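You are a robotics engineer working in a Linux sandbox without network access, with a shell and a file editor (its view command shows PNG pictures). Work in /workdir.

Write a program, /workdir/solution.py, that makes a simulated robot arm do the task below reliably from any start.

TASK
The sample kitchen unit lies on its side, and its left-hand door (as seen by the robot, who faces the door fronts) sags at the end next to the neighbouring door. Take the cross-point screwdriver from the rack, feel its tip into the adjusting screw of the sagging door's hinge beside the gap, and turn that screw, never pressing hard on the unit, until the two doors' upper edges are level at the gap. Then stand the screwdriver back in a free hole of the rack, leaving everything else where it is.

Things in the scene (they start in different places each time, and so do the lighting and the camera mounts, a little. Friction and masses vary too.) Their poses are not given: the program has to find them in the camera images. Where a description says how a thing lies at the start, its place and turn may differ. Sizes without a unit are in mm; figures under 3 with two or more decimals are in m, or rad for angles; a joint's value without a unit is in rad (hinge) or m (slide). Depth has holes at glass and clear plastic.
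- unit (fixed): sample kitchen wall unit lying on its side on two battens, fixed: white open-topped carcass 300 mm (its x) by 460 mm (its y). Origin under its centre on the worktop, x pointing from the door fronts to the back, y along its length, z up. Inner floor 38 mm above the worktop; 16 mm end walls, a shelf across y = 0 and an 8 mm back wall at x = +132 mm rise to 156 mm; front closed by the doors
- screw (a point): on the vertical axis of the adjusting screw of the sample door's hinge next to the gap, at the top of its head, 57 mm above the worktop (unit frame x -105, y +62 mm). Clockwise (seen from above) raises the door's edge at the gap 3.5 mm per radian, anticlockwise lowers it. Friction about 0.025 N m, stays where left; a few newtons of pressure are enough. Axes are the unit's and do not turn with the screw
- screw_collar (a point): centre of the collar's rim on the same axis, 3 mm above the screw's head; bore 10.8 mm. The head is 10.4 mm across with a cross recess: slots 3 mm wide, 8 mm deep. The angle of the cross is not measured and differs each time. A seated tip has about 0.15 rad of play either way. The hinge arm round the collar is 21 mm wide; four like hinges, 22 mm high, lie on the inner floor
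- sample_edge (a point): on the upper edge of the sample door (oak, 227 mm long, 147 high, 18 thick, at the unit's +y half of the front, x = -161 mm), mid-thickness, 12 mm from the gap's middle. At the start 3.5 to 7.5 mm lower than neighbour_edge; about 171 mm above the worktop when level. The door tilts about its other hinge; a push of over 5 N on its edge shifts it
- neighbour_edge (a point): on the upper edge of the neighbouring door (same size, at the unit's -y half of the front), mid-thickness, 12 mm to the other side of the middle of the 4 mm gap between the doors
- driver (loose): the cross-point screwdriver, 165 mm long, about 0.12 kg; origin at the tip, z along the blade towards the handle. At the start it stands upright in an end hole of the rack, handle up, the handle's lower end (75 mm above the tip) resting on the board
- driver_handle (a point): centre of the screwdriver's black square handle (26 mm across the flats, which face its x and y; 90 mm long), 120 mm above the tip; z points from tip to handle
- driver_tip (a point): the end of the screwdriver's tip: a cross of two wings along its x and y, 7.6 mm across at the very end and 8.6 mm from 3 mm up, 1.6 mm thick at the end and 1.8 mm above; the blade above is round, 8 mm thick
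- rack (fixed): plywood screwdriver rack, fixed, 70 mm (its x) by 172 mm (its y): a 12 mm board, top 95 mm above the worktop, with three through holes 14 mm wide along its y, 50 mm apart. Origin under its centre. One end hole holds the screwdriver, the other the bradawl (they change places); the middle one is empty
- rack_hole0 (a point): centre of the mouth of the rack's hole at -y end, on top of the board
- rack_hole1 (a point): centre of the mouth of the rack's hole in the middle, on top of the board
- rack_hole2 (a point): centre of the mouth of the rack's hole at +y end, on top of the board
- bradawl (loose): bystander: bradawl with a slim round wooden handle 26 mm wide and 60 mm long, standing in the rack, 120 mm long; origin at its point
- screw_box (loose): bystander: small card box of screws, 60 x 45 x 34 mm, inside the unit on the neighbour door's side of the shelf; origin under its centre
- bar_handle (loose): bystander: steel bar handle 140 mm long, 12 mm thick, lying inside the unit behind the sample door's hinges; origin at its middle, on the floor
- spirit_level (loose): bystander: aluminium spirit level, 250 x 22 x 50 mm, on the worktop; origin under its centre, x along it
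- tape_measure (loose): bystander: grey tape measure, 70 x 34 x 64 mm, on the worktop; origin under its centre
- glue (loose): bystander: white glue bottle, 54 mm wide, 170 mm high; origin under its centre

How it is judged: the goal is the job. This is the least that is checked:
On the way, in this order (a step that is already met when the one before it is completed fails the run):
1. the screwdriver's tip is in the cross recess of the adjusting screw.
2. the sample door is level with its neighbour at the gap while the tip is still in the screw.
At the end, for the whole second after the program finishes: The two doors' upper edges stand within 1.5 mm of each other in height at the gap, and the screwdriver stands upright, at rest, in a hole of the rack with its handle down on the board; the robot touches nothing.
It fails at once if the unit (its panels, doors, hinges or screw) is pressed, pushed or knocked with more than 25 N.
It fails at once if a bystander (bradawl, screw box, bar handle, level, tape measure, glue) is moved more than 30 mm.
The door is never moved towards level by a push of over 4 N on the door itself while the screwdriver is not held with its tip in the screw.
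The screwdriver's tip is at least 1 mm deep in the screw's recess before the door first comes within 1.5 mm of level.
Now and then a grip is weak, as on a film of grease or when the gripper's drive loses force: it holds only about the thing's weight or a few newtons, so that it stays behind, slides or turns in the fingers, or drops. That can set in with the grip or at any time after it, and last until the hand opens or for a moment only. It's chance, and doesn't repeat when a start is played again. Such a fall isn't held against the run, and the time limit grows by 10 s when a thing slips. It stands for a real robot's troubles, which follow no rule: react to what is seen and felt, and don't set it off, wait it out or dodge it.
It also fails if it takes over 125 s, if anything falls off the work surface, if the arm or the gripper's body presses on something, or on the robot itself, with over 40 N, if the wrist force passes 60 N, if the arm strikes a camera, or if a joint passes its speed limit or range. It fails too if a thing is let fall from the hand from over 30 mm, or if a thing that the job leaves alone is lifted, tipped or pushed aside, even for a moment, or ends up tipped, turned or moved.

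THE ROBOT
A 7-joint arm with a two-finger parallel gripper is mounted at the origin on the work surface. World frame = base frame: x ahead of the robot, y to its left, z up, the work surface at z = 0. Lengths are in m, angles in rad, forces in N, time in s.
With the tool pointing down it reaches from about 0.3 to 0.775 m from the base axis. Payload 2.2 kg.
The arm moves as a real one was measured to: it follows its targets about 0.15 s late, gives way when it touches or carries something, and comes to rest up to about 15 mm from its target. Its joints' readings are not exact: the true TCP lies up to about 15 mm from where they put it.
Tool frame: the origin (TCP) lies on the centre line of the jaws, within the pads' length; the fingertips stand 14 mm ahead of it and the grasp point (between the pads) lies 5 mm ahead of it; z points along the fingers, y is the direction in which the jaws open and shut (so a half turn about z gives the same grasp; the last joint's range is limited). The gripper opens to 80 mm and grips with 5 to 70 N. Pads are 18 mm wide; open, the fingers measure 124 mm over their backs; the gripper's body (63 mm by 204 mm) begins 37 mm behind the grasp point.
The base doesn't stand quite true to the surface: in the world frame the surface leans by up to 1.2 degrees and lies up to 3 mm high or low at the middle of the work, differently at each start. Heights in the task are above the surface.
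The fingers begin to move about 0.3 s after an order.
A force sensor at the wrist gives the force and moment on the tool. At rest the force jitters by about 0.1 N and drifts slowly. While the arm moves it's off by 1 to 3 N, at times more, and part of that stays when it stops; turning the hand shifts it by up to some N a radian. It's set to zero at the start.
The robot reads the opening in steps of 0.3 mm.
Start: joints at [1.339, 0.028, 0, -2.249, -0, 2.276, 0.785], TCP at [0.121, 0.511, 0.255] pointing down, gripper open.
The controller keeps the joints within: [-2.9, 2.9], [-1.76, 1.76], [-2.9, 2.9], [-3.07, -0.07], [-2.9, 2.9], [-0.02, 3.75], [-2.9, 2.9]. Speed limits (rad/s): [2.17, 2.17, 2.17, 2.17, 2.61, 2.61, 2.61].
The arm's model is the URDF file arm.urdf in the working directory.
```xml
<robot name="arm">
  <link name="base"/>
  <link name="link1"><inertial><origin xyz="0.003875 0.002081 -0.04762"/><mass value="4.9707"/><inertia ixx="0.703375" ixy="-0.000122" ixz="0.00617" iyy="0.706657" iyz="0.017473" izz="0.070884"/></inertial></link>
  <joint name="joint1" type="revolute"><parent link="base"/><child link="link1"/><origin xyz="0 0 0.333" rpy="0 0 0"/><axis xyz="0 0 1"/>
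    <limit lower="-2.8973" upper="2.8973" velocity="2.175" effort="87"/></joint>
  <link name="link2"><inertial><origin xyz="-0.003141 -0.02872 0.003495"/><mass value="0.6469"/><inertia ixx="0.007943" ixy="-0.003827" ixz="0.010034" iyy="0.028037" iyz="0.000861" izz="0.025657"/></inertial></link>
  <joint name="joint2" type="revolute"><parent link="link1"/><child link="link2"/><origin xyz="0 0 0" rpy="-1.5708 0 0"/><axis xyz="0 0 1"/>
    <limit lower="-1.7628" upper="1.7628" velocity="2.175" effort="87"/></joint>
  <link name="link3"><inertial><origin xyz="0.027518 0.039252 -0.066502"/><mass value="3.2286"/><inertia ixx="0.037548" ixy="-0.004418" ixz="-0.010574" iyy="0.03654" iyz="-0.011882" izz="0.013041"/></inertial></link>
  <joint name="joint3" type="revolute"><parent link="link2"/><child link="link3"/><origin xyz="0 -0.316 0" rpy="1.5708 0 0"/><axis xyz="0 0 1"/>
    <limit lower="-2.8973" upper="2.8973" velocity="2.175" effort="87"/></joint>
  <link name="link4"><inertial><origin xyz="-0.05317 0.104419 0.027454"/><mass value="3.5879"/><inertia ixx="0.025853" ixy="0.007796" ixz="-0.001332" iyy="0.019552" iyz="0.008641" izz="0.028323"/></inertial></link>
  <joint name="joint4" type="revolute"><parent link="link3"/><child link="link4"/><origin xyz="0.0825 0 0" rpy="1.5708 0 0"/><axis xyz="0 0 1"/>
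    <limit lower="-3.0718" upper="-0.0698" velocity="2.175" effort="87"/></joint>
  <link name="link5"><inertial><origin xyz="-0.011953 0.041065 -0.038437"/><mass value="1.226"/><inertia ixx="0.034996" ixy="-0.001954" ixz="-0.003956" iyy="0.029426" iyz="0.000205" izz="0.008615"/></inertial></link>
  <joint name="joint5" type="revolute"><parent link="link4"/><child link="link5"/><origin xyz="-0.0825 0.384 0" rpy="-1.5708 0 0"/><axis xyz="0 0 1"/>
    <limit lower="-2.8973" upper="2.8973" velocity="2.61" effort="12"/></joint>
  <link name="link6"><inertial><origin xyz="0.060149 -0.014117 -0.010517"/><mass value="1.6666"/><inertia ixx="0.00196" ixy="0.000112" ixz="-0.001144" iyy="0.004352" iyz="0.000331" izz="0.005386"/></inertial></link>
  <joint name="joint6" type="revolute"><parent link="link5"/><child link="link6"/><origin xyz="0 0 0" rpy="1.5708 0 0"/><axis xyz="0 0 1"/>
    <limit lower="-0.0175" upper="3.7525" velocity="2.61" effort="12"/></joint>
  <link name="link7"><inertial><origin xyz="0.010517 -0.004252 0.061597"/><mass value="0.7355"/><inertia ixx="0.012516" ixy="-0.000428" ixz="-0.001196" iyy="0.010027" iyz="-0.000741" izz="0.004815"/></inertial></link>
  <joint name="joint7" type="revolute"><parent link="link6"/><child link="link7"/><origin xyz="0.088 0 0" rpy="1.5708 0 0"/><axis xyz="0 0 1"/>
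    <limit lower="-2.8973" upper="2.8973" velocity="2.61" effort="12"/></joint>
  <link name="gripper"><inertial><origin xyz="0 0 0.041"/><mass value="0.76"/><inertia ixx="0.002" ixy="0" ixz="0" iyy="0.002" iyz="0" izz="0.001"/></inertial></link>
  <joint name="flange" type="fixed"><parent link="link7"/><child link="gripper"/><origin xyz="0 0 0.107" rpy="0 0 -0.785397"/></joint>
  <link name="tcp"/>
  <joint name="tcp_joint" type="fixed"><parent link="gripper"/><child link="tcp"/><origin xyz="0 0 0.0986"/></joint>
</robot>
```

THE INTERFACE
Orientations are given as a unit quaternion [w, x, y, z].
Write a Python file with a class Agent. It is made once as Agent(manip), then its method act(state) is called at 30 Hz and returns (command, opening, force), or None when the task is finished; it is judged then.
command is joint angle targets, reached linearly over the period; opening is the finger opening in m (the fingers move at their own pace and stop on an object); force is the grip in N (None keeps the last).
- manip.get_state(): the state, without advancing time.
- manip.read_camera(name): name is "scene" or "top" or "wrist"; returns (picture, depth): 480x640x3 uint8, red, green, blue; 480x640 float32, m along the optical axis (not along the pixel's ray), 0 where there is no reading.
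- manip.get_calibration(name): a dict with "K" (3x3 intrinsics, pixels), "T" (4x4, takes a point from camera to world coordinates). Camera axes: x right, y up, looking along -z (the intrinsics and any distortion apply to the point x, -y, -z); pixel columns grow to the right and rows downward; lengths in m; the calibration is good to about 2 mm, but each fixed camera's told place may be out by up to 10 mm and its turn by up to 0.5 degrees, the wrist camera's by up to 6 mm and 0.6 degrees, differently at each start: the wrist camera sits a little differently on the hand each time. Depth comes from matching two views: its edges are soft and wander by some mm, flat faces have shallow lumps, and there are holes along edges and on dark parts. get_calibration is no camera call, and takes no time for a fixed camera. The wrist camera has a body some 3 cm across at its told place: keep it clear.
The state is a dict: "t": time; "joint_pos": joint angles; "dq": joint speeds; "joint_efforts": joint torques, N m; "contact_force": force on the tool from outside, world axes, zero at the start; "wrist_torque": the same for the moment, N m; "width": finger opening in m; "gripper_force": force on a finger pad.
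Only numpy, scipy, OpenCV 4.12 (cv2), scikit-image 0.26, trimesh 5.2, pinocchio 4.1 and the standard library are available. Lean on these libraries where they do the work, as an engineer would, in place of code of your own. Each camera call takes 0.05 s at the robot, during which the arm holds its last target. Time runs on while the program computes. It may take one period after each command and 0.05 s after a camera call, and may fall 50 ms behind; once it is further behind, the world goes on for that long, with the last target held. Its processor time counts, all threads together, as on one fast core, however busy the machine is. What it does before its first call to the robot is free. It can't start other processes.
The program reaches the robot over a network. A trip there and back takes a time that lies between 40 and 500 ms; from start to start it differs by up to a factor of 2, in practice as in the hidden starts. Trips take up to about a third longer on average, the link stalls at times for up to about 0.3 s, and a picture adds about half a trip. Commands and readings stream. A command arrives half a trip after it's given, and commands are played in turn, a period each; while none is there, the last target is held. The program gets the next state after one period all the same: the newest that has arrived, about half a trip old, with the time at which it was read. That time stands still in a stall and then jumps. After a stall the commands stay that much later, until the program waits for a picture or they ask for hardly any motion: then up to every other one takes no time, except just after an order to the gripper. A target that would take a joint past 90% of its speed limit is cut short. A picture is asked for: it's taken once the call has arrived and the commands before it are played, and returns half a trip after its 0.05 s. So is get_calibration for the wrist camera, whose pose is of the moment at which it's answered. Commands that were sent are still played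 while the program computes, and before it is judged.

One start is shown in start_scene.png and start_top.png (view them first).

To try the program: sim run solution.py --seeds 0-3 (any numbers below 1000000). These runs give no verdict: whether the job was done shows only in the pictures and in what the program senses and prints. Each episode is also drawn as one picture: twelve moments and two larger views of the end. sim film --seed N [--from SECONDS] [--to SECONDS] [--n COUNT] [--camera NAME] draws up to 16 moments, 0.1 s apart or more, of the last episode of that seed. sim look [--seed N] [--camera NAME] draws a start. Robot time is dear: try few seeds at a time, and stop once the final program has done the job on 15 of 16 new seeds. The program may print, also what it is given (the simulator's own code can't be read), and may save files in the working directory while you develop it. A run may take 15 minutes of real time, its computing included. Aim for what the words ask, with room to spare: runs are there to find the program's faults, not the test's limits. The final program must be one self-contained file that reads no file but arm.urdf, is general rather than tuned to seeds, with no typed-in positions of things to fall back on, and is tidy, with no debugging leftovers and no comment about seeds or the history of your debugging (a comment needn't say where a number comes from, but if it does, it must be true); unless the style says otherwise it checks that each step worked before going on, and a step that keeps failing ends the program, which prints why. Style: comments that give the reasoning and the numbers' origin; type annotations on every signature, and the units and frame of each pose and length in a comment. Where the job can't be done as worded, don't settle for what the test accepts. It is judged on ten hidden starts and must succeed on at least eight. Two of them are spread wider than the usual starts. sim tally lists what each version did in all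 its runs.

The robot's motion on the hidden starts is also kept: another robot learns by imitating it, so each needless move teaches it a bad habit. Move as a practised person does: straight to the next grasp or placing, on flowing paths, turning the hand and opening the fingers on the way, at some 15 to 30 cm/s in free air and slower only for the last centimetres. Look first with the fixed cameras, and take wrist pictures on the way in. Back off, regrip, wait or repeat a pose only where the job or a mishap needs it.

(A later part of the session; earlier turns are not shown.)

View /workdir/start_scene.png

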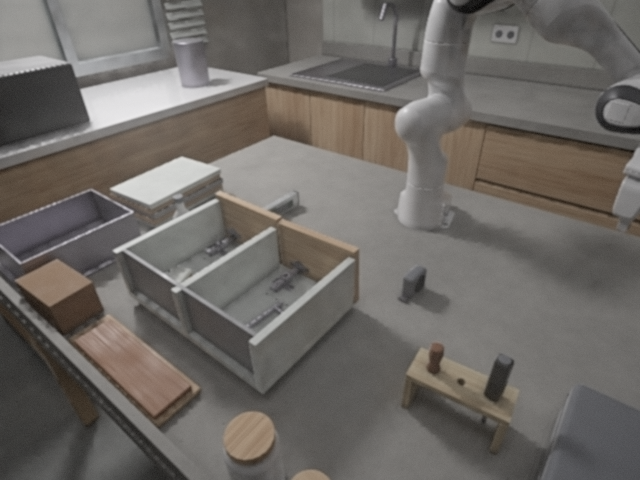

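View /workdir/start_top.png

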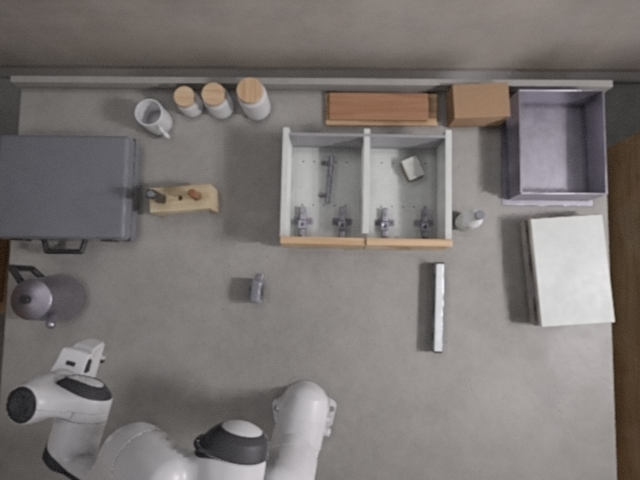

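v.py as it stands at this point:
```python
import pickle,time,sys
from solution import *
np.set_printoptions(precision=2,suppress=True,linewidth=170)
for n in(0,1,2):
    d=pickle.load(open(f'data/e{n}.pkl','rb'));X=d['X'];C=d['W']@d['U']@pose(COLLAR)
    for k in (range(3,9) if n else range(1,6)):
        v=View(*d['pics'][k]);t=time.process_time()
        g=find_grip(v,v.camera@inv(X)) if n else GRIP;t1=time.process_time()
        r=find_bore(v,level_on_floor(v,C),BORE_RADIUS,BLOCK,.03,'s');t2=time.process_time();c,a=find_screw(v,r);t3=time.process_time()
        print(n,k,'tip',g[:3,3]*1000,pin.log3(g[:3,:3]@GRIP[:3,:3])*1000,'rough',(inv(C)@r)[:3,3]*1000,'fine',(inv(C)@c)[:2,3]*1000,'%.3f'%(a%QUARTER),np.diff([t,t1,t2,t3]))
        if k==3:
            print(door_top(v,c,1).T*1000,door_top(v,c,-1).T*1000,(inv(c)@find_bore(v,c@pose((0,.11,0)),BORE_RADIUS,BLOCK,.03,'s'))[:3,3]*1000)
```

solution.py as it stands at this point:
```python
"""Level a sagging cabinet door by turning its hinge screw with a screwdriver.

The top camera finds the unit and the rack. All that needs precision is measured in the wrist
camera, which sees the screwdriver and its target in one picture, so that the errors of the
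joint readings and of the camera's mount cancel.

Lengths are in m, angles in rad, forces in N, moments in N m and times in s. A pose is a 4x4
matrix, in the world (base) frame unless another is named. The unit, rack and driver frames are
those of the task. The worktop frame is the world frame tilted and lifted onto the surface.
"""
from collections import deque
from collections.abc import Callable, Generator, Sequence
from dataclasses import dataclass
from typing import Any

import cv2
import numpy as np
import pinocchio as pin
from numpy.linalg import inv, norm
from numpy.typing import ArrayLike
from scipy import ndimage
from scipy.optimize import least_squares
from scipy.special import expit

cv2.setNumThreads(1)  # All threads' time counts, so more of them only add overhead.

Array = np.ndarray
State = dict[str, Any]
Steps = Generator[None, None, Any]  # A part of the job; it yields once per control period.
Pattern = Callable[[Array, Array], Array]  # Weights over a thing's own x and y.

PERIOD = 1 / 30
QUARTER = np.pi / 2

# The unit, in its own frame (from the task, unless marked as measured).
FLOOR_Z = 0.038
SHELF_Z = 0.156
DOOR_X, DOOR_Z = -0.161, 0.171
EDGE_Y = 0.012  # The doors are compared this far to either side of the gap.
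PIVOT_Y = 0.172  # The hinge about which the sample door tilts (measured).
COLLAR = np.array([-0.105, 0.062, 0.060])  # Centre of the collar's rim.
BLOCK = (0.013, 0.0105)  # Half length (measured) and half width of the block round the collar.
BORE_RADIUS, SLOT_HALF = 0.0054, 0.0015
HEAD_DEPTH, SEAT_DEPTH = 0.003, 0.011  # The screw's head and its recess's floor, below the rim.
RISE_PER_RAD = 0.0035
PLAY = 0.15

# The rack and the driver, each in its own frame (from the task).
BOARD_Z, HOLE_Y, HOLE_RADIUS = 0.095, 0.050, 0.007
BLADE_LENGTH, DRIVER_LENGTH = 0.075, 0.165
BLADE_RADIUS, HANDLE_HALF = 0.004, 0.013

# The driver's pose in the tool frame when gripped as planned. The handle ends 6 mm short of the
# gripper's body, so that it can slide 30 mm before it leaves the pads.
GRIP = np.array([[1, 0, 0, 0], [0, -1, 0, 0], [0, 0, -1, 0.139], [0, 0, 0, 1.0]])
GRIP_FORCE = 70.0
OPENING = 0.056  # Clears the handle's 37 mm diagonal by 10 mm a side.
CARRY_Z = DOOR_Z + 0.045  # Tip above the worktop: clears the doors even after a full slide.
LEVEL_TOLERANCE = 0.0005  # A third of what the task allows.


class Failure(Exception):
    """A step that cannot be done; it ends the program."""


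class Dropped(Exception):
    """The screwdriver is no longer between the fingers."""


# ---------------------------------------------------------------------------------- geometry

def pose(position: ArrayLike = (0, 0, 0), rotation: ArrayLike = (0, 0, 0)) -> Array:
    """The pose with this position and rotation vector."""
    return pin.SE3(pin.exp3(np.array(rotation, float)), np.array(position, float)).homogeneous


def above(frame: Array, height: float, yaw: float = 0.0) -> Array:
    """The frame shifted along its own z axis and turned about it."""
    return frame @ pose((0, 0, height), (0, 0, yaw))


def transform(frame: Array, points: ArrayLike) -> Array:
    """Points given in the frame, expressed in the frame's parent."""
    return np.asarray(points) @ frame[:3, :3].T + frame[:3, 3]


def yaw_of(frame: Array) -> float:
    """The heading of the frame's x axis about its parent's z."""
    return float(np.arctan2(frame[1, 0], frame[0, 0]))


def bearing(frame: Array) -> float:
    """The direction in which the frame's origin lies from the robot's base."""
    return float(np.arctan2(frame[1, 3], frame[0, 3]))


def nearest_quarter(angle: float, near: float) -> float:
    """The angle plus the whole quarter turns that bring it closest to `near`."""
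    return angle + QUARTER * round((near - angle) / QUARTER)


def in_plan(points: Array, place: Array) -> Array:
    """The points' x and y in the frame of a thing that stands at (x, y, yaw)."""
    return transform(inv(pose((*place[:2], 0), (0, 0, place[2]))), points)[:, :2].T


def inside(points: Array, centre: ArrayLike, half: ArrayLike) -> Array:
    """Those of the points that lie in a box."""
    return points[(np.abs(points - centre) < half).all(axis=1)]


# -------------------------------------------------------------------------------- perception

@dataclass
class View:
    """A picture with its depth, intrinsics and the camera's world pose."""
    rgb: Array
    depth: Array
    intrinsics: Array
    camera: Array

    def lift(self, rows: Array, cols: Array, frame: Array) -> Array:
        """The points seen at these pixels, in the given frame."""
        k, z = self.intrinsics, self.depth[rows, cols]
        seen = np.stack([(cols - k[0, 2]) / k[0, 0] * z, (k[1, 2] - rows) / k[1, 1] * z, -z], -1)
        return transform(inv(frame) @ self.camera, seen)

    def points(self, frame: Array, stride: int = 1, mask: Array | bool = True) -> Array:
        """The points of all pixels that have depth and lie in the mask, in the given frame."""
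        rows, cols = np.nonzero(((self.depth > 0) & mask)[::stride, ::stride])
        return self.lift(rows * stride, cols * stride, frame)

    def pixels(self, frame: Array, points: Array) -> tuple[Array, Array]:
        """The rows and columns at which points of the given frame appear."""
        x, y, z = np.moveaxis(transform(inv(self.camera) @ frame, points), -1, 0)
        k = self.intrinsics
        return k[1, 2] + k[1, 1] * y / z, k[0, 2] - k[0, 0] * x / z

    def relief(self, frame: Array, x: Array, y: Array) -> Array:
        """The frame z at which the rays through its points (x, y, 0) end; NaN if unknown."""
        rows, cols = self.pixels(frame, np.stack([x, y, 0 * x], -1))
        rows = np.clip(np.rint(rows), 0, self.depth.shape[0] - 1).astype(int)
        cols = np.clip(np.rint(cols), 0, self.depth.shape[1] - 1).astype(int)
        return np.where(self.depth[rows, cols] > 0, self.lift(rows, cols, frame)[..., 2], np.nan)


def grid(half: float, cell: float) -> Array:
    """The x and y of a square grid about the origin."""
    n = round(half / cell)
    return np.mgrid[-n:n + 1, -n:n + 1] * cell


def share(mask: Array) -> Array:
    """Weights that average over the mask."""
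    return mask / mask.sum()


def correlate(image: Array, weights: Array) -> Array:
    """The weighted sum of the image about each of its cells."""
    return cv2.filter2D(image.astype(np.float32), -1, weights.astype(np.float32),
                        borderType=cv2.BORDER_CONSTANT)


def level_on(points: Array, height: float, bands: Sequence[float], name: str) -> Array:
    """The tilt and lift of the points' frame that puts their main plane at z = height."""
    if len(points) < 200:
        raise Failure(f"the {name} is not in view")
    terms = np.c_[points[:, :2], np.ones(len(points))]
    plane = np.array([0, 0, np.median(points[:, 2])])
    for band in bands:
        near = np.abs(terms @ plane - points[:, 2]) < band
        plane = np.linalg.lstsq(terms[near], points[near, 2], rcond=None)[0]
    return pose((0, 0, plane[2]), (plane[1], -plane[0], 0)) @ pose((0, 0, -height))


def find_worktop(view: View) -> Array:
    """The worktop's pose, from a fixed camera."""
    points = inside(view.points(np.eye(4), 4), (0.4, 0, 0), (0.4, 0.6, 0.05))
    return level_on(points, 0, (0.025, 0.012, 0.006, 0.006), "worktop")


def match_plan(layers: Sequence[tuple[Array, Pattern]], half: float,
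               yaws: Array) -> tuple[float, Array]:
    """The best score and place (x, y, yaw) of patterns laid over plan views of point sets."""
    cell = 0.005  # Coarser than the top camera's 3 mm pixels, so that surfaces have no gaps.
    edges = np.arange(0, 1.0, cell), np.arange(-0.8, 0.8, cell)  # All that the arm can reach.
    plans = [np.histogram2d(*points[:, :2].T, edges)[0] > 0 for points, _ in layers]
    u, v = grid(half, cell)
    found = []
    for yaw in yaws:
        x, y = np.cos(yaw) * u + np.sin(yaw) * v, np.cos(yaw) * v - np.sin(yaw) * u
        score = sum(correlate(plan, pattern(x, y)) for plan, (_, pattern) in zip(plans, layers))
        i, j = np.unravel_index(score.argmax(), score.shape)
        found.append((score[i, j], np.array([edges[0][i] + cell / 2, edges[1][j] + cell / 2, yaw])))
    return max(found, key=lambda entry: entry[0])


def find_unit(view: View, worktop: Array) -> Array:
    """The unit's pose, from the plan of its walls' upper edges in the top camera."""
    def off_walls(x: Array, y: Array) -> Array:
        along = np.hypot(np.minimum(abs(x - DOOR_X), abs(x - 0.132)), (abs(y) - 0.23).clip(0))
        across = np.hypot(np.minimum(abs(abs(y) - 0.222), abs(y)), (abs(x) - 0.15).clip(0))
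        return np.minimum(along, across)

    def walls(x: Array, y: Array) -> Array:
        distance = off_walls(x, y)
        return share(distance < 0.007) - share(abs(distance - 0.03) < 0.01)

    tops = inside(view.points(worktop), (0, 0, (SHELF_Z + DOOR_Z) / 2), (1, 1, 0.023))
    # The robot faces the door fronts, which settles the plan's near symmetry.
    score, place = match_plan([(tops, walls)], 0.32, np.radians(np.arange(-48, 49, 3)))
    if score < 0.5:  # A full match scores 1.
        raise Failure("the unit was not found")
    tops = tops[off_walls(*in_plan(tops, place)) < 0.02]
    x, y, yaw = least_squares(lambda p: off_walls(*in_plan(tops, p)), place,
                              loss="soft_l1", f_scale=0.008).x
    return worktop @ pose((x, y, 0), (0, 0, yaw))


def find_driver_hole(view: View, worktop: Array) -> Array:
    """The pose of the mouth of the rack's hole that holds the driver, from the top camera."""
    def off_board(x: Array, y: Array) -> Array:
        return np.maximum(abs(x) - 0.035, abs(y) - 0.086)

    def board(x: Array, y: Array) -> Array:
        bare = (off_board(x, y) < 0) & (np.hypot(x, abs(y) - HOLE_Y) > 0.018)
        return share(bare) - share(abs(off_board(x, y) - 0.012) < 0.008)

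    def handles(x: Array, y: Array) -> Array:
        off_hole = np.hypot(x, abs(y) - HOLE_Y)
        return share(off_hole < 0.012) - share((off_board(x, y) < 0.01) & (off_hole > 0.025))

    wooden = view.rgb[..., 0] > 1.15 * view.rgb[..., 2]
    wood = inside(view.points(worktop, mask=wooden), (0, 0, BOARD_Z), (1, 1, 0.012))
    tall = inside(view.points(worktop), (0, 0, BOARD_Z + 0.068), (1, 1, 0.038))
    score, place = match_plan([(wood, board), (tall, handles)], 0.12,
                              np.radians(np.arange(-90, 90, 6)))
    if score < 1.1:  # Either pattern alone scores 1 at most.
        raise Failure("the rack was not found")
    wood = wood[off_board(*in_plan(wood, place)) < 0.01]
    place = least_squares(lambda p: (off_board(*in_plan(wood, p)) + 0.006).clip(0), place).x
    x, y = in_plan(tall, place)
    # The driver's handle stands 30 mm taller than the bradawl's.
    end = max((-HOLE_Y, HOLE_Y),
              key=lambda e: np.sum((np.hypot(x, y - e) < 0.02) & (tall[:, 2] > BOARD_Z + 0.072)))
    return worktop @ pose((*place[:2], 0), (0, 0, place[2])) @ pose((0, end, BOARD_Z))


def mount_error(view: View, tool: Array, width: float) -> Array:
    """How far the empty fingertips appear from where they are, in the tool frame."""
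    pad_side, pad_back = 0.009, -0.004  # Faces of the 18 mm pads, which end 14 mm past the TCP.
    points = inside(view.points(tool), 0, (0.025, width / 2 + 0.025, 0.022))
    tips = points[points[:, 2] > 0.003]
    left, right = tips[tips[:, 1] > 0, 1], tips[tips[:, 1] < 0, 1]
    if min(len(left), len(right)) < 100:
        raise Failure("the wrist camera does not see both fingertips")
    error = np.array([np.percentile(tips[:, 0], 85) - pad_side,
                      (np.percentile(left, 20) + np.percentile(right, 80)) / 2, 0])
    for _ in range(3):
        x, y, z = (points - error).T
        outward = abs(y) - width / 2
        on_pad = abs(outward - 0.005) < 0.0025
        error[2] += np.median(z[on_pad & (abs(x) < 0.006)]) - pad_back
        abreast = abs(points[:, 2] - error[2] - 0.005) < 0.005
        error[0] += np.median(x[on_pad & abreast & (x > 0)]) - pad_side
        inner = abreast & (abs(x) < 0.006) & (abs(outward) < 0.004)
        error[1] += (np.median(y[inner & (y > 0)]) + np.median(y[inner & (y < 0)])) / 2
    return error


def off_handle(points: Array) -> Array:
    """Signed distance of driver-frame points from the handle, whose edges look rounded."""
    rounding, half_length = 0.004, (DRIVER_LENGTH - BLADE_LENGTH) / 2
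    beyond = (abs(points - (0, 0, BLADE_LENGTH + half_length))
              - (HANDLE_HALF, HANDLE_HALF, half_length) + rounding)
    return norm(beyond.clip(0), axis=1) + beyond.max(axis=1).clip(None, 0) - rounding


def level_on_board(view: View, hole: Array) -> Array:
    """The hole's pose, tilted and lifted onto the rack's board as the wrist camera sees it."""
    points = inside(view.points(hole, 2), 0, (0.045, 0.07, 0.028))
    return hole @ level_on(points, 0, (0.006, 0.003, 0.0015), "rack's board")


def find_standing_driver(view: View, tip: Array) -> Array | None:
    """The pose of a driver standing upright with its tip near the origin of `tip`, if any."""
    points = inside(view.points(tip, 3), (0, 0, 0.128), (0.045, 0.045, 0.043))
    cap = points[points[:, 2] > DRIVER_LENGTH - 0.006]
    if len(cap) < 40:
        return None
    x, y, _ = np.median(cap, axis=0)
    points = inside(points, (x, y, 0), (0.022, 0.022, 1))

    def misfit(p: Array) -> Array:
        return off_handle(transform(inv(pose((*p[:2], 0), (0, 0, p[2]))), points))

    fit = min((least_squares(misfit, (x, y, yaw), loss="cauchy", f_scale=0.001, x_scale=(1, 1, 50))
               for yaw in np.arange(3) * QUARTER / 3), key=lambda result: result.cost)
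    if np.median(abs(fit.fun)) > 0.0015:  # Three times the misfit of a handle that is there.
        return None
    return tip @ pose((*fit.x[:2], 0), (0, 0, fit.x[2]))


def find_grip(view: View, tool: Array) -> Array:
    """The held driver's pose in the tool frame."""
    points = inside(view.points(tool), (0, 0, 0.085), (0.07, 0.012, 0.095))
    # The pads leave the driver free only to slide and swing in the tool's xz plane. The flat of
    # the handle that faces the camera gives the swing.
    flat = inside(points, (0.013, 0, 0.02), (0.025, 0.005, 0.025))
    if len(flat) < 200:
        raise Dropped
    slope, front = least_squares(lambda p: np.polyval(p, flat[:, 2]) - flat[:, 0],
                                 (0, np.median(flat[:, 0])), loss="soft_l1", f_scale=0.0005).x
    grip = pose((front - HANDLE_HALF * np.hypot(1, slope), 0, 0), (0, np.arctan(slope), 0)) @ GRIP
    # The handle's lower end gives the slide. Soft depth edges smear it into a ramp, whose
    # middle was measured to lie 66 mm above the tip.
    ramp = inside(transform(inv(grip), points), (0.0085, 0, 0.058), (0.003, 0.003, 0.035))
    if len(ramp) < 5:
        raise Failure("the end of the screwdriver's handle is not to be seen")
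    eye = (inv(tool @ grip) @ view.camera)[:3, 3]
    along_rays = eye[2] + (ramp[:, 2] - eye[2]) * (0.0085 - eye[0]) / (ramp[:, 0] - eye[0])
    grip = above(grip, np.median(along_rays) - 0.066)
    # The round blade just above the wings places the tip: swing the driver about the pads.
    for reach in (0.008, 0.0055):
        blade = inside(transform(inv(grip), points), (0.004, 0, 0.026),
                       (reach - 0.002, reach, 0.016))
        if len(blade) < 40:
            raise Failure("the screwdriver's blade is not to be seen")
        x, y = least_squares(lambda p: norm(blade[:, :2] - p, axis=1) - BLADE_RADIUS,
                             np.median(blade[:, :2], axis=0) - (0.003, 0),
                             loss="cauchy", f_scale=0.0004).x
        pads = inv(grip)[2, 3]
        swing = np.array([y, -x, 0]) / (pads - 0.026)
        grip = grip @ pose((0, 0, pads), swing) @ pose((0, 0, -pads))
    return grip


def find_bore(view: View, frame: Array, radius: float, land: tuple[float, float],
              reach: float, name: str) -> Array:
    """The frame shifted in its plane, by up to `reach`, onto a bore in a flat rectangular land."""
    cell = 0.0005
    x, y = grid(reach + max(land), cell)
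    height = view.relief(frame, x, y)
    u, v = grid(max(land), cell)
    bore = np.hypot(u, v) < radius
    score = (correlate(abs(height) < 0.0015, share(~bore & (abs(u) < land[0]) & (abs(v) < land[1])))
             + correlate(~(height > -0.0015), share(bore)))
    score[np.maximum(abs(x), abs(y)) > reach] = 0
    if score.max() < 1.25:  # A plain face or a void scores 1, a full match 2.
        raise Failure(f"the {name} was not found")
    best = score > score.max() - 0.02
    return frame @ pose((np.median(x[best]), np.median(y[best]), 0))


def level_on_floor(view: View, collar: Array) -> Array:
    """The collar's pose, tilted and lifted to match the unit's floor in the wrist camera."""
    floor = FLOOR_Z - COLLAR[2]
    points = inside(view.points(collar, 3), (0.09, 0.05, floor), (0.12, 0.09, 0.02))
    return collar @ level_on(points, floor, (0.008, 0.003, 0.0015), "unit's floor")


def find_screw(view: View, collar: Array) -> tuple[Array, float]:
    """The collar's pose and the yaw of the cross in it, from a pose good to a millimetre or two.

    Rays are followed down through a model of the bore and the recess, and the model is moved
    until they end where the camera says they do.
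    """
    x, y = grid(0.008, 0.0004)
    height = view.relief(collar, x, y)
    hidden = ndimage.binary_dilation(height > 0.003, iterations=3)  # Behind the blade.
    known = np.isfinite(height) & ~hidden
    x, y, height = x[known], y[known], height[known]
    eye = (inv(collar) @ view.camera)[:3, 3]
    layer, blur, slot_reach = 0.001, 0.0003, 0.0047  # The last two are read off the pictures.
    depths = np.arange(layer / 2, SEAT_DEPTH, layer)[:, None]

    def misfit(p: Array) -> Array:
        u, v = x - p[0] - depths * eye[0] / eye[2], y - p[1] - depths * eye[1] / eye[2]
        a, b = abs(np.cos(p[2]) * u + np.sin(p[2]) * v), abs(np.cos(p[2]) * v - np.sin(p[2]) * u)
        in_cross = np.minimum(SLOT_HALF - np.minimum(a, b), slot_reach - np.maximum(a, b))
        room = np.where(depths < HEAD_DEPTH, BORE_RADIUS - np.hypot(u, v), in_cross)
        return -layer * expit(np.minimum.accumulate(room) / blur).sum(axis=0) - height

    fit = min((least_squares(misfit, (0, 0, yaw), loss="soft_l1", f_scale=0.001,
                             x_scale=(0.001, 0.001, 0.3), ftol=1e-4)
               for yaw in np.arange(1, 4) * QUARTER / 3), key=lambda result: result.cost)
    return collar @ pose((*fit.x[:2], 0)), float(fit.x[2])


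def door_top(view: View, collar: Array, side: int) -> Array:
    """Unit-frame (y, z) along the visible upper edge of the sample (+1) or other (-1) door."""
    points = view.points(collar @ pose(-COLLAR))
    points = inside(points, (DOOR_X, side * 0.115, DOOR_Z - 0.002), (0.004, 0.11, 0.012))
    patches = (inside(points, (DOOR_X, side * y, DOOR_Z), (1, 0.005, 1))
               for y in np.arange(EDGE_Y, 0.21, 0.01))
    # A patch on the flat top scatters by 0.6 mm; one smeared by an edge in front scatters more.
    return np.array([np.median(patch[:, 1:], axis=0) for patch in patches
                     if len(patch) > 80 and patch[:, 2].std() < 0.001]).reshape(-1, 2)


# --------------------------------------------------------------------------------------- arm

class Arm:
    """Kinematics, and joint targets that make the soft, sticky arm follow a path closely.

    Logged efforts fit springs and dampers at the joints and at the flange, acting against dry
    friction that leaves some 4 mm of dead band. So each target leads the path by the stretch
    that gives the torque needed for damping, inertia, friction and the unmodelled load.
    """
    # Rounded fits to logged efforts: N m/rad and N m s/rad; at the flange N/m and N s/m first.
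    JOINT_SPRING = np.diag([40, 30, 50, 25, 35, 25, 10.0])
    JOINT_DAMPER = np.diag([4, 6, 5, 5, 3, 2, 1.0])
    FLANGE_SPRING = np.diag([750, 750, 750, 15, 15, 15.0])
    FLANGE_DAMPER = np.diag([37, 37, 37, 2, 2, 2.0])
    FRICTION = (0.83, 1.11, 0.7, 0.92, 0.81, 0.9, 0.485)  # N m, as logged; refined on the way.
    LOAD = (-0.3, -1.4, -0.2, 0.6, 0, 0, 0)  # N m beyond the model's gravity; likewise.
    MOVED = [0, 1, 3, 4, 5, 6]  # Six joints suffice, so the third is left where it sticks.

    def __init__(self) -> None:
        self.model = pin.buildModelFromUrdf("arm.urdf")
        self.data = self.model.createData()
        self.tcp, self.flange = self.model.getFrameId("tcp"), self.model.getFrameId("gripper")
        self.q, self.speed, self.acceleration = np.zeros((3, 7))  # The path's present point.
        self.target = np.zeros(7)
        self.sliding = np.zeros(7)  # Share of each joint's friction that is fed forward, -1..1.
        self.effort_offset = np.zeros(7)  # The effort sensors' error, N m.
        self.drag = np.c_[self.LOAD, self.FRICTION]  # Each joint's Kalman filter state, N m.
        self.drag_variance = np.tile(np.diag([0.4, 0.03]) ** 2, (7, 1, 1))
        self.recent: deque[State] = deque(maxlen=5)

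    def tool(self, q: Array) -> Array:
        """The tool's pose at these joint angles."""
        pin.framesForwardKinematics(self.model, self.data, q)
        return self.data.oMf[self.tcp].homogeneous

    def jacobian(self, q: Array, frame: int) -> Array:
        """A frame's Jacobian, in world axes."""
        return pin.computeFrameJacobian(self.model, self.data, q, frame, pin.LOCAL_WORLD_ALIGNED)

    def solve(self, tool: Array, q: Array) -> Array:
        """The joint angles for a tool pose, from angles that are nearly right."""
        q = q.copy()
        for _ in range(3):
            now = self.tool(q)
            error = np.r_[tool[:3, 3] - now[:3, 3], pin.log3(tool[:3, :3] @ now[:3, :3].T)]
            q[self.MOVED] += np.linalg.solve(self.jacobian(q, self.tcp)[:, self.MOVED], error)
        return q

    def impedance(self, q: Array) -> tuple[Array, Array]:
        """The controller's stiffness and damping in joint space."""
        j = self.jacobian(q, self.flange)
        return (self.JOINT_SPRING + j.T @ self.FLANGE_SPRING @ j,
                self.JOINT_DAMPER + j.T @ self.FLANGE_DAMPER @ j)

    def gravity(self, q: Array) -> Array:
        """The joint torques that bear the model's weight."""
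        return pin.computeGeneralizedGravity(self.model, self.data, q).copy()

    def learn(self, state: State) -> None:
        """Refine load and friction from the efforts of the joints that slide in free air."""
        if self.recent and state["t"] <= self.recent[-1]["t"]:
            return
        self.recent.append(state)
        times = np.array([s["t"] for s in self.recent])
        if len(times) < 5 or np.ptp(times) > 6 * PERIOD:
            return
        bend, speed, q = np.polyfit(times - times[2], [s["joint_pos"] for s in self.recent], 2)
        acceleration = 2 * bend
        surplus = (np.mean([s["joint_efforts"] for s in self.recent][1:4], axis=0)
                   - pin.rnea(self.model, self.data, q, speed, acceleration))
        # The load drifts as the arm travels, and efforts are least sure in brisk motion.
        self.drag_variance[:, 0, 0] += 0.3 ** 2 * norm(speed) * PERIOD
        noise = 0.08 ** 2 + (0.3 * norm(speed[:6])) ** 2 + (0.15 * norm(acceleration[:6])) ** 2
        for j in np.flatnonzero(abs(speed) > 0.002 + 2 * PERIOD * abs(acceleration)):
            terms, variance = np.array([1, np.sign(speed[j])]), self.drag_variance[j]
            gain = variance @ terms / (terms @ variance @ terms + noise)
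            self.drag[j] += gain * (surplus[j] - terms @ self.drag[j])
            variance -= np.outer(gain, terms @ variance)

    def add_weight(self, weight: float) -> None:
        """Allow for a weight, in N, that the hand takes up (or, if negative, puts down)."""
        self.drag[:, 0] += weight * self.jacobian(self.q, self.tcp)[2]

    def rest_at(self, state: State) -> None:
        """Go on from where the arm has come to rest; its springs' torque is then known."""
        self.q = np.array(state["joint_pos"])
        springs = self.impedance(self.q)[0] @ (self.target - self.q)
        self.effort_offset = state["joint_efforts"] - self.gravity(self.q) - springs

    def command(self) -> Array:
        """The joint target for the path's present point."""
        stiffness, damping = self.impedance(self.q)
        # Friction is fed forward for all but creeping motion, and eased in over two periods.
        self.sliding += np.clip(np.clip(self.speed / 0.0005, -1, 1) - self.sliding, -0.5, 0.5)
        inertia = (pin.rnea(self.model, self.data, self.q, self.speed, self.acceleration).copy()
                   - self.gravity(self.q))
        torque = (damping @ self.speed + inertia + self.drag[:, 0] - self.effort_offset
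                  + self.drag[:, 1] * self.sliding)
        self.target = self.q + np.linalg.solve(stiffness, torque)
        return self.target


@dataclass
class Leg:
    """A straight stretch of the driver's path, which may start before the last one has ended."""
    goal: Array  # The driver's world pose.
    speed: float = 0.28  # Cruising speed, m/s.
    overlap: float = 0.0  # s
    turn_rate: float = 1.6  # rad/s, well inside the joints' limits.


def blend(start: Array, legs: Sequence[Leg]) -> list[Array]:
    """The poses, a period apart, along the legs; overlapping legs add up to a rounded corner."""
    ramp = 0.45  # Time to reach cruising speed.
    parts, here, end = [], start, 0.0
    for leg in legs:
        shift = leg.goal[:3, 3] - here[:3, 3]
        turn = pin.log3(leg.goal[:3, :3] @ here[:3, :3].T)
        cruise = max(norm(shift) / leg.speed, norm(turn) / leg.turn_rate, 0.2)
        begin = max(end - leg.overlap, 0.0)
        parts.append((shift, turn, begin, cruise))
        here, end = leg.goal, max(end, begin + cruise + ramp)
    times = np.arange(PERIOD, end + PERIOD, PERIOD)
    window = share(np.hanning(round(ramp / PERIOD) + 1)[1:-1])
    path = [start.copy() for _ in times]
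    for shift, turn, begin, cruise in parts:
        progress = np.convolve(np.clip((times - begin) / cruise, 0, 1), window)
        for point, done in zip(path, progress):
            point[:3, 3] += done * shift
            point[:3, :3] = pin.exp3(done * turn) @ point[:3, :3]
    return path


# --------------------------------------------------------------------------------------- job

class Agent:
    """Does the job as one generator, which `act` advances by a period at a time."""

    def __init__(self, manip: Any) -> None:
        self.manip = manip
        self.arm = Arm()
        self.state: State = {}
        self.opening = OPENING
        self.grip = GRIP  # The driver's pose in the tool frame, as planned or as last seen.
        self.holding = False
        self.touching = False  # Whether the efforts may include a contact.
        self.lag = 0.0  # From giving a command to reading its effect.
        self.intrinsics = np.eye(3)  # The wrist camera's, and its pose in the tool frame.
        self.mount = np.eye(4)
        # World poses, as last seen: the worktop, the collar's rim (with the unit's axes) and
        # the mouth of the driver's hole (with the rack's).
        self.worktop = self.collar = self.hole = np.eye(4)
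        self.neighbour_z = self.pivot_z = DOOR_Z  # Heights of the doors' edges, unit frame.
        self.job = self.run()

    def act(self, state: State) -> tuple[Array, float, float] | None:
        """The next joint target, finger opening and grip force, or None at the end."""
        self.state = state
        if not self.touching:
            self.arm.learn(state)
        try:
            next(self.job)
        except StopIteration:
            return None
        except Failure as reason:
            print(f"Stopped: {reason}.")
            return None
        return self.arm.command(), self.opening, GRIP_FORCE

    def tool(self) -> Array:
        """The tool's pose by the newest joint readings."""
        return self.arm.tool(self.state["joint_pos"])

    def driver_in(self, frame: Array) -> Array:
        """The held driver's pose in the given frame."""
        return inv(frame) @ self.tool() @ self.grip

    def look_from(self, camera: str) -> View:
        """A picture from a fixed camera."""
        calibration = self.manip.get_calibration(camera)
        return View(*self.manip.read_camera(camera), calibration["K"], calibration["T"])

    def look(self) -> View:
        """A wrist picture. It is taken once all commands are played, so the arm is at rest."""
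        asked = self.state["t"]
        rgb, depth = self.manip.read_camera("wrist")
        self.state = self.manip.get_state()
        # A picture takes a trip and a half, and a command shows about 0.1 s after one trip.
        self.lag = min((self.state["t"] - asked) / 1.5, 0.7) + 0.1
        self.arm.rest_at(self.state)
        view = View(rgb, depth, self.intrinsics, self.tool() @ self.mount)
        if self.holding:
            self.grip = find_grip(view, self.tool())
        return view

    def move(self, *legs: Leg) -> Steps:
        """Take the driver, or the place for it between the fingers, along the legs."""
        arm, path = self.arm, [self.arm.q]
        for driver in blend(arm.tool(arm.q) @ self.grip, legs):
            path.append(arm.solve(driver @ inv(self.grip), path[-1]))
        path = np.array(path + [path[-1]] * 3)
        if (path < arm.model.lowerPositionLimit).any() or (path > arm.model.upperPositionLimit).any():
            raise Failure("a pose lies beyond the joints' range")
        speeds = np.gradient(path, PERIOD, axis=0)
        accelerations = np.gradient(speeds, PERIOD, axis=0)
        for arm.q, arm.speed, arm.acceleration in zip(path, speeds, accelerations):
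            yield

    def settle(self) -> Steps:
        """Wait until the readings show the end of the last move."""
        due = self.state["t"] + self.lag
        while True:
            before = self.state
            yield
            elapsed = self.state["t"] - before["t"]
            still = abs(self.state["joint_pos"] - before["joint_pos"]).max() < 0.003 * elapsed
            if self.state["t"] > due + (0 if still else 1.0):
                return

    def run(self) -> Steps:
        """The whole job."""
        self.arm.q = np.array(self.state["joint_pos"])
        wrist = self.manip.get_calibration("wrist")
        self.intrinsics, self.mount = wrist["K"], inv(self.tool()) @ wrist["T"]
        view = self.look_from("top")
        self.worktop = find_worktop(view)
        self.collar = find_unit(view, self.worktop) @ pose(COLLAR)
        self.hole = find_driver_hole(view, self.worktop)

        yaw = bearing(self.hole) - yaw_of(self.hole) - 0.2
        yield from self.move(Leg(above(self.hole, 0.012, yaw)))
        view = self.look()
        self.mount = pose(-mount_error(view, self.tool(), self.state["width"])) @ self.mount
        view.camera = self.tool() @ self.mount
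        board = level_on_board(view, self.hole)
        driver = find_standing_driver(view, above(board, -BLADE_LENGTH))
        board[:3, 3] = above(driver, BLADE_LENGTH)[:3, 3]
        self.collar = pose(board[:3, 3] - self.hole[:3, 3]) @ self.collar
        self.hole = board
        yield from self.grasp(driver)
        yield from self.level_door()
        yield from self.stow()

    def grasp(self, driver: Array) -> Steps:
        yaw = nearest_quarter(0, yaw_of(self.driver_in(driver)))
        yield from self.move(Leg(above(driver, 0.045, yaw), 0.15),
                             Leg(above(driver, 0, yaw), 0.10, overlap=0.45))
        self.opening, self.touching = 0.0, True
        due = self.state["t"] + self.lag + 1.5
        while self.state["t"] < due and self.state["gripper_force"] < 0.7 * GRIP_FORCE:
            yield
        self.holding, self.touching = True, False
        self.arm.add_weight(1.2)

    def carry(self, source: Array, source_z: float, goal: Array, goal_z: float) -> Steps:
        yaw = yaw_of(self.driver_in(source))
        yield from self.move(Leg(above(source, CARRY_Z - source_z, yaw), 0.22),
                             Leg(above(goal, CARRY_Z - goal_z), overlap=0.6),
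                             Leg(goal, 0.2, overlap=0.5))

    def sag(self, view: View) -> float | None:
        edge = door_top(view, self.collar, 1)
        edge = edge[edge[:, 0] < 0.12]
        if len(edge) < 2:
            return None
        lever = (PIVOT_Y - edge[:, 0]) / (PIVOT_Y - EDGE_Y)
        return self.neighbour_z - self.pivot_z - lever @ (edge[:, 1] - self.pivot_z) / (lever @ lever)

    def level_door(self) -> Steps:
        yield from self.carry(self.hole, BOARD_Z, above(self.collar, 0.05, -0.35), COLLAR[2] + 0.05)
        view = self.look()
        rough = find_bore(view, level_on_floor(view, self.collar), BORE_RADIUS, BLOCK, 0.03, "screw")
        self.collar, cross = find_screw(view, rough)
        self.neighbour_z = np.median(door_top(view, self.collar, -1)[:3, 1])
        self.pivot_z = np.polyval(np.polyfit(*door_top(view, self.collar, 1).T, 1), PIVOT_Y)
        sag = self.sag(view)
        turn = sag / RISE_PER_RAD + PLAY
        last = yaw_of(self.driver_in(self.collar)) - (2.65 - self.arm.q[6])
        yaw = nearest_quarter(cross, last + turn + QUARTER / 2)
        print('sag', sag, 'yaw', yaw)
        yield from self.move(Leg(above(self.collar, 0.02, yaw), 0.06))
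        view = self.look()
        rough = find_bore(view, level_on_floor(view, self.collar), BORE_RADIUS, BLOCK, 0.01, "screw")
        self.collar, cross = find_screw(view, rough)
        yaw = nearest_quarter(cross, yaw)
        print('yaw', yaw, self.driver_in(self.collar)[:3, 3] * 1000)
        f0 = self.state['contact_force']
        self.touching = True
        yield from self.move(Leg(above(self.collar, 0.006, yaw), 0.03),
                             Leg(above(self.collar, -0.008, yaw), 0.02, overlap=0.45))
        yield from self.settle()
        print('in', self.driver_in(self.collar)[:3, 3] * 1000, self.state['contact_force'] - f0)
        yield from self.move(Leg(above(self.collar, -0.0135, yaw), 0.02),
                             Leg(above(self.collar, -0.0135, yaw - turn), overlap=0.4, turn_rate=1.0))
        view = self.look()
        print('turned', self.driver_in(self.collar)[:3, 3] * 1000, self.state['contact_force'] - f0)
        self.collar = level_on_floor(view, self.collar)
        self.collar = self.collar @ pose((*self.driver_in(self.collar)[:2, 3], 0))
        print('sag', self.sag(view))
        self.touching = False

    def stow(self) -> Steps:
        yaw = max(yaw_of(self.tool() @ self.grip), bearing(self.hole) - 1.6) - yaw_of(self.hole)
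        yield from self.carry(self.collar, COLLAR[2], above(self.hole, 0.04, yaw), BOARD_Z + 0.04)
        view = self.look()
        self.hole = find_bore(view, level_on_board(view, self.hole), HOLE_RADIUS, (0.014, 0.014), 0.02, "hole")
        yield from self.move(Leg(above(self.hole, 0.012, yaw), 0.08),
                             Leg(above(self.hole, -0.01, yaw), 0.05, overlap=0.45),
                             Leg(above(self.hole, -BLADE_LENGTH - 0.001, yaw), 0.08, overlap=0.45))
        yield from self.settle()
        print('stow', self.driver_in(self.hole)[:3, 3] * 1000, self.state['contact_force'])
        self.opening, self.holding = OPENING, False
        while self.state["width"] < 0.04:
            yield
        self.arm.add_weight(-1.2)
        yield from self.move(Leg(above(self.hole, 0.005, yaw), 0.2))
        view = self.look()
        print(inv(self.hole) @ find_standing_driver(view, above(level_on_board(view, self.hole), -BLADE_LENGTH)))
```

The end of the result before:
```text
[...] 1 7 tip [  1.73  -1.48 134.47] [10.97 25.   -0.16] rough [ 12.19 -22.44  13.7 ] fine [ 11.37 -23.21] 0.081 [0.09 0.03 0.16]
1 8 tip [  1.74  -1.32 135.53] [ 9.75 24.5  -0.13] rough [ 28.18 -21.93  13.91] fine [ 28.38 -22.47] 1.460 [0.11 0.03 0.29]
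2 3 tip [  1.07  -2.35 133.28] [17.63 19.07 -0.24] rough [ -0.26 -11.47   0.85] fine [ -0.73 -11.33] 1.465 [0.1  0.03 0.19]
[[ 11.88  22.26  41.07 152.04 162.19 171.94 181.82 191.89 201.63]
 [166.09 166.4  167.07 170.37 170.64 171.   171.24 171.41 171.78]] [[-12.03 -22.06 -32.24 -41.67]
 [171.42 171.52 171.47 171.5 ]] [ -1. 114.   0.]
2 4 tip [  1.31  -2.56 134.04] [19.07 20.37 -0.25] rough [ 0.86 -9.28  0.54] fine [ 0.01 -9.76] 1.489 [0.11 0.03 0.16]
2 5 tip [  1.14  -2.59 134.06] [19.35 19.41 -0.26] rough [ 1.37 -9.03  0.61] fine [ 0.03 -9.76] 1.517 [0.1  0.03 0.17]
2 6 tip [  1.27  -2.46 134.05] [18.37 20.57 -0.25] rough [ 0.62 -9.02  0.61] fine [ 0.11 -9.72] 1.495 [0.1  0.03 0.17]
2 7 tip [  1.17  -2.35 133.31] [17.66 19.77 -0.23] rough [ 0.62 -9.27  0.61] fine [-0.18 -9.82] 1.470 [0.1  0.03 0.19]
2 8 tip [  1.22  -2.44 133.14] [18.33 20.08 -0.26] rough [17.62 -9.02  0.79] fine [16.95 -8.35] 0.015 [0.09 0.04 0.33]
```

```bash
cd /workdir; python3 - <<'E'
s=open('solution.py').read()
a=s.index("    score = (correlate(abs(height)");b=s.index("    score[np.maximum(abs(x)")
s=s[:a]+'''    flat = ~bore & (abs(u) < land[0]) & (abs(v) < land[1])
    # Whatever the blade hides counts half. Depth is often missing inside a dark bore.
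    hidden = 0.5 * (height > 0.003)
    score = (correlate((abs(height) < 0.0012) + hidden, share(flat))
             + correlate(~(height > -0.0025) + hidden, share(bore)))
'''+s[b:]
s=s.replace("lie 66 mm","lie 70.5 mm").replace("- 0.066)","- 0.0705)").replace("PIVOT_Y = 0.172","PIVOT_Y = 0.176").replace("self.collar, 0.02, yaw","self.collar, 0.024, yaw")
open('solution.py','w').write(s)
E
python3 v.py | grep tip
cat > hook.py <<'E'


import pickle as _pk
np.set_printoptions(precision=2,suppress=True,linewidth=170)
_A=Agent
class Agent(_A):
    def __init__(s,m):
        super().__init__(m);s._log=[];s._pics=[];s._fixed=[]
    def act(s,st):
        r=None
        try:
            r=super().act(st)
        finally:
            if r is None: _pk.dump(dict(log=s._log,pics=s._pics,fixed=s._fixed,X=s.mount,W=s.worktop,collar=s.collar,hole=s.hole),open('data/r_SEED.pkl','wb'))
        if r is not None: s._log.append((st,r[0].copy(),s.arm.q.copy(),s.arm.drag.copy(),s.collar,s.grip))
        return r
    def look_from(s,c):
        v=super().look_from(c);s._fixed.append((v.rgb,v.depth,v.intrinsics,v.camera));return v
    def look(s):
        global View
        V=View
        def rec(*a): s._pics.append((a,s.collar,s.hole,s.state));return V(*a)
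        View=rec
        try: v=super().look()
        finally: View=V
        print('  look t=%.1f lag %.2f'%(s.state['t'],s.lag),'tip',s.grip[:3,3]*1000,'w %.1f f %.0f'%(s.state['width']*1000,s.state['gripper_force']))
        return v
E
cat > go.sh <<'E'
#!/bin/bash
# usage: [X=extra.py] go.sh seeds...
for i in "$@"; do cat solution.py hook.py $X | sed "s/SEED/$i/" > dev.py; sim run dev.py --seeds $i | grep -v '^1 run\|printed:'; done
E
chmod +x go.sh; ./go.sh 0 1 3
```

```text
0 1 tip [  0.   0. 139.] [0. 0. 0.] rough [ 0.83 -8.09  4.29] fine [ 0.4  -8.27] 1.222 [0.   0.02 0.06]
0 2 tip [  0.   0. 139.] [0. 0. 0.] rough [ 0.59 -5.4   4.25] fine [-0.07 -6.  ] 1.342 [0.   0.01 0.06]
0 3 tip [  0.   0. 139.] [0. 0. 0.] rough [ 0.72 -3.66  4.22] fine [ 0.31 -3.47] 1.344 [0.   0.01 0.06]
0 4 tip [  0.   0. 139.] [0. 0. 0.] rough [ 2.12 -2.37  4.18] fine [ 1.64 -1.84] 1.286 [0.   0.03 0.21]
0 5 tip [  0.   0. 139.] [0. 0. 0.] rough [ 3.56 -2.02  4.17] fine [ 3.46 -1.29] 1.296 [0.   0.03 0.11]
1 3 tip [  1.73  -1.04 140.03] [ 7.39 24.02 -0.1 ] rough [ 11.92 -23.71  13.83] fine [ 11.07 -23.66] 0.056 [0.14 0.04 0.23]
1 4 tip [  1.84  -1.24 140.1 ] [ 8.84 24.71 -0.12] rough [ 11.19 -22.67  13.72] fine [ 11.17 -23.35] 0.130 [0.15 0.03 0.11]
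1 5 tip [  2.    -1.21 139.45] [ 8.64 26.22 -0.12] rough [ 11.18 -22.92  13.72] fine [ 11.13 -23.39] 0.104 [0.13 0.03 0.08]
1 6 tip [  1.77  -1.22 139.94] [ 8.69 24.34 -0.12] rough [ 11.18 -22.67  13.72] fine [ 11.43 -23.38] 0.077 [0.13 0.03 0.11]
1 7 tip [  1.84  -1.48 138.97] [10.64 24.99 -0.15] rough [ 11.44 -22.44  13.69] fine [ 11.38 -23.2 ] 0.071 [0.11 0.02 0.15]
1 8 tip [  1.82  -1.3  140.03] [ 9.3  24.28 -0.12] rough [ 11.18 -22.43  13.68] fine [ 11.12 -23.1 ] 0.081 [0.16 0.03 0.11]
2 3 tip [  1.17  -2.42 137.78] [17.58 19.2  -0.24] rough [ -0.26 -11.47   0.85] fine [ -0.73 -11.33] 1.465 [0.1  0.03 0.17]
2 4 tip [  1.44  -2.57 138.54] [18.54 20.68 -0.25] rough [ 0.11 -9.03  0.52] fine [ 0.07 -9.74] 1.484 [0.09 0.03 0.13]
2 5 tip [  1.19  -2.74 138.56] [19.76 19.15 -0.27] rough [ 0.62 -9.03  0.6 ] fine [ 0.05 -9.77] 1.525 [0.09 0.03 0.14]
2 6 tip [  1.3   -2.65 138.55] [19.11 20.15 -0.26] rough [ 0.37 -9.02  0.6 ] fine [ 0.1  -9.67] 1.498 [0.1  0.03 0.17]
2 7 tip [  1.24  -2.44 137.81] [17.74 19.65 -0.24] rough [ 0.12 -9.02  0.6 ] fine [-0.22 -9.83] 1.455 [0.1  0.03 0.17]
2 8 tip [  1.34  -2.55 137.63] [18.5  20.33 -0.26] rough [ 0.12 -9.02  0.49] fine [-0.1  -9.66] 1.499 [0.1  0.03 0.13]
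seed 0: ran (28.52 s, 0.93 s of it while the program computed)
  peaks (forces smoothed over 0.04 s; joint_speed as a share of its limit): {'wrist_N': 7.08, 'joint_speed': 0.63}
      look t=4.0 lag 0.54 tip [  0.   0. 139.] w 56.1 f 0
      look t=10.1 lag 0.54 tip [ -1.38  -2.33 137.42] w 25.5 f 70
    sag 0.004958056718918716 yaw 1.3077259062079163
      look t=12.5 lag 0.54 tip [ -1.05  -2.46 137.55] w 25.5 f 70
    yaw 1.2570282021036523 [ 2.03  0.89 23.9 ]
    in [-0.36 -0.12 -7.79] [-0.11  0.8   0.04]
      look t=18.3 lag 0.54 tip [ -1.22  -2.36 137.51] w 25.5 f 70
    turned [ 1.39  1.8  -9.99] [ 0.86 -0.67  2.87]
    sag None
      look t=21.6 lag 0.54 tip [ -1.16  -2.23 137.57] w 25.5 f 70
    stow [ -0.98  -0.1  -74.06] [-2.12 -1.72  2.96]
      look t=26.9 lag 0.52 tip [ -1.16  -2.23 137.57] w 56.1 f 0
    [[ 0.85  0.52 -0.    0.  ]
     [-0.52  0.85 -0.   -0.  ]
     [ 0.    0.    1.   -0.08]
     [ 0.    0.    0.    1.  ]]
seed 0 drawn, picture: /workdir/pics/film_16_0.png
seed 1: ran (28.16 s, 0.9 s of it while the program computed)
  peaks (forces smoothed over 0.04 s; joint_speed as a share of its limit): {'wrist_N': 3.44, 'joint_speed': 0.39}
      look t=3.9 lag 0.51 tip [  0.   0. 139.] w 56.1 f 0
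      look t=10.1 lag 0.51 tip [ -1.43  -2.64 139.54] w 25.5 f 70
    sag 0.005495600152767496 yaw 0.046169284221646546
      look t=11.9 lag 0.50 tip [ -1.49  -2.94 139.61] w 25.5 f 70
    yaw 0.016173188582507825 [ 0.77 -0.02 24.11]
    in [-0.03  0.49 -7.83] [-0.14  0.72  0.03]
      look t=17.7 lag 0.51 tip [ -1.31  -2.53 140.23] w 25.5 f 70
    turned [  0.31  -0.01 -12.58] [0.23 1.08 1.67]
    sag 0.00016146591286669138
      look t=21.4 lag 0.51 tip [ -1.74  -2.97 140.32] w 25.5 f 70
    stow [ -0.66   0.26 -75.52] [-2.42  1.87 -0.57]
      look t=26.6 lag 0.51 tip [ -1.74  -2.97 140.32] w 56.1 f 0
    [[ 0.72 -0.7   0.    0.  ]
     [ 0.7   0.72 -0.   -0.  ]
     [ 0.    0.    1.   -0.07]
     [ 0.    0.    0.    1.  ]]
seed 1 drawn, picture: /workdir/pics/film_17_1.png
seed 3: ran (29.6 s, 0.85 s of it while the program computed)
  peaks (forces smoothed over 0.04 s; joint_speed as a share of its limit): {'wrist_N': 4.32, 'joint_speed': 0.52}
      look t=4.3 lag 0.56 tip [  0.   0. 139.] w 56.1 f 0
      look t=10.8 lag 0.56 tip [ -1.31  -2.06 139.57] w 25.5 f 70
    sag 0.006128693212983298 yaw 0.18340347365319423
      look t=12.7 lag 0.56 tip [ -1.26  -2.12 139.84] w 25.5 f 70
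    yaw 0.2709035244199773 [ 1.84  0.72 23.76]
    in [ 0.62  0.   -4.99] [-1.27  0.77  3.48]
      look t=18.8 lag 0.55 tip [ -1.13  -1.99 139.2 ] w 25.5 f 70
    turned [  0.98   0.54 -11.96] [0.6  0.01 0.61]
    sag 0.00045694839075120395
      look t=22.6 lag 0.56 tip [ -1.03  -2.21 139.36] w 25.5 f 70
    stow [ -1.11   0.86 -75.86] [-1.76  0.13  0.44]
      look t=28.0 lag 0.56 tip [ -1.03  -2.21 139.36] w 56.1 f 0
    [[ 0.79 -0.61  0.   -0.  ]
     [ 0.61  0.79 -0.    0.  ]
     [-0.    0.    1.   -0.08]
     [ 0.    0.    0.    1.  ]]
seed 3 drawn, picture: /workdir/pics/film_18_3.png
```

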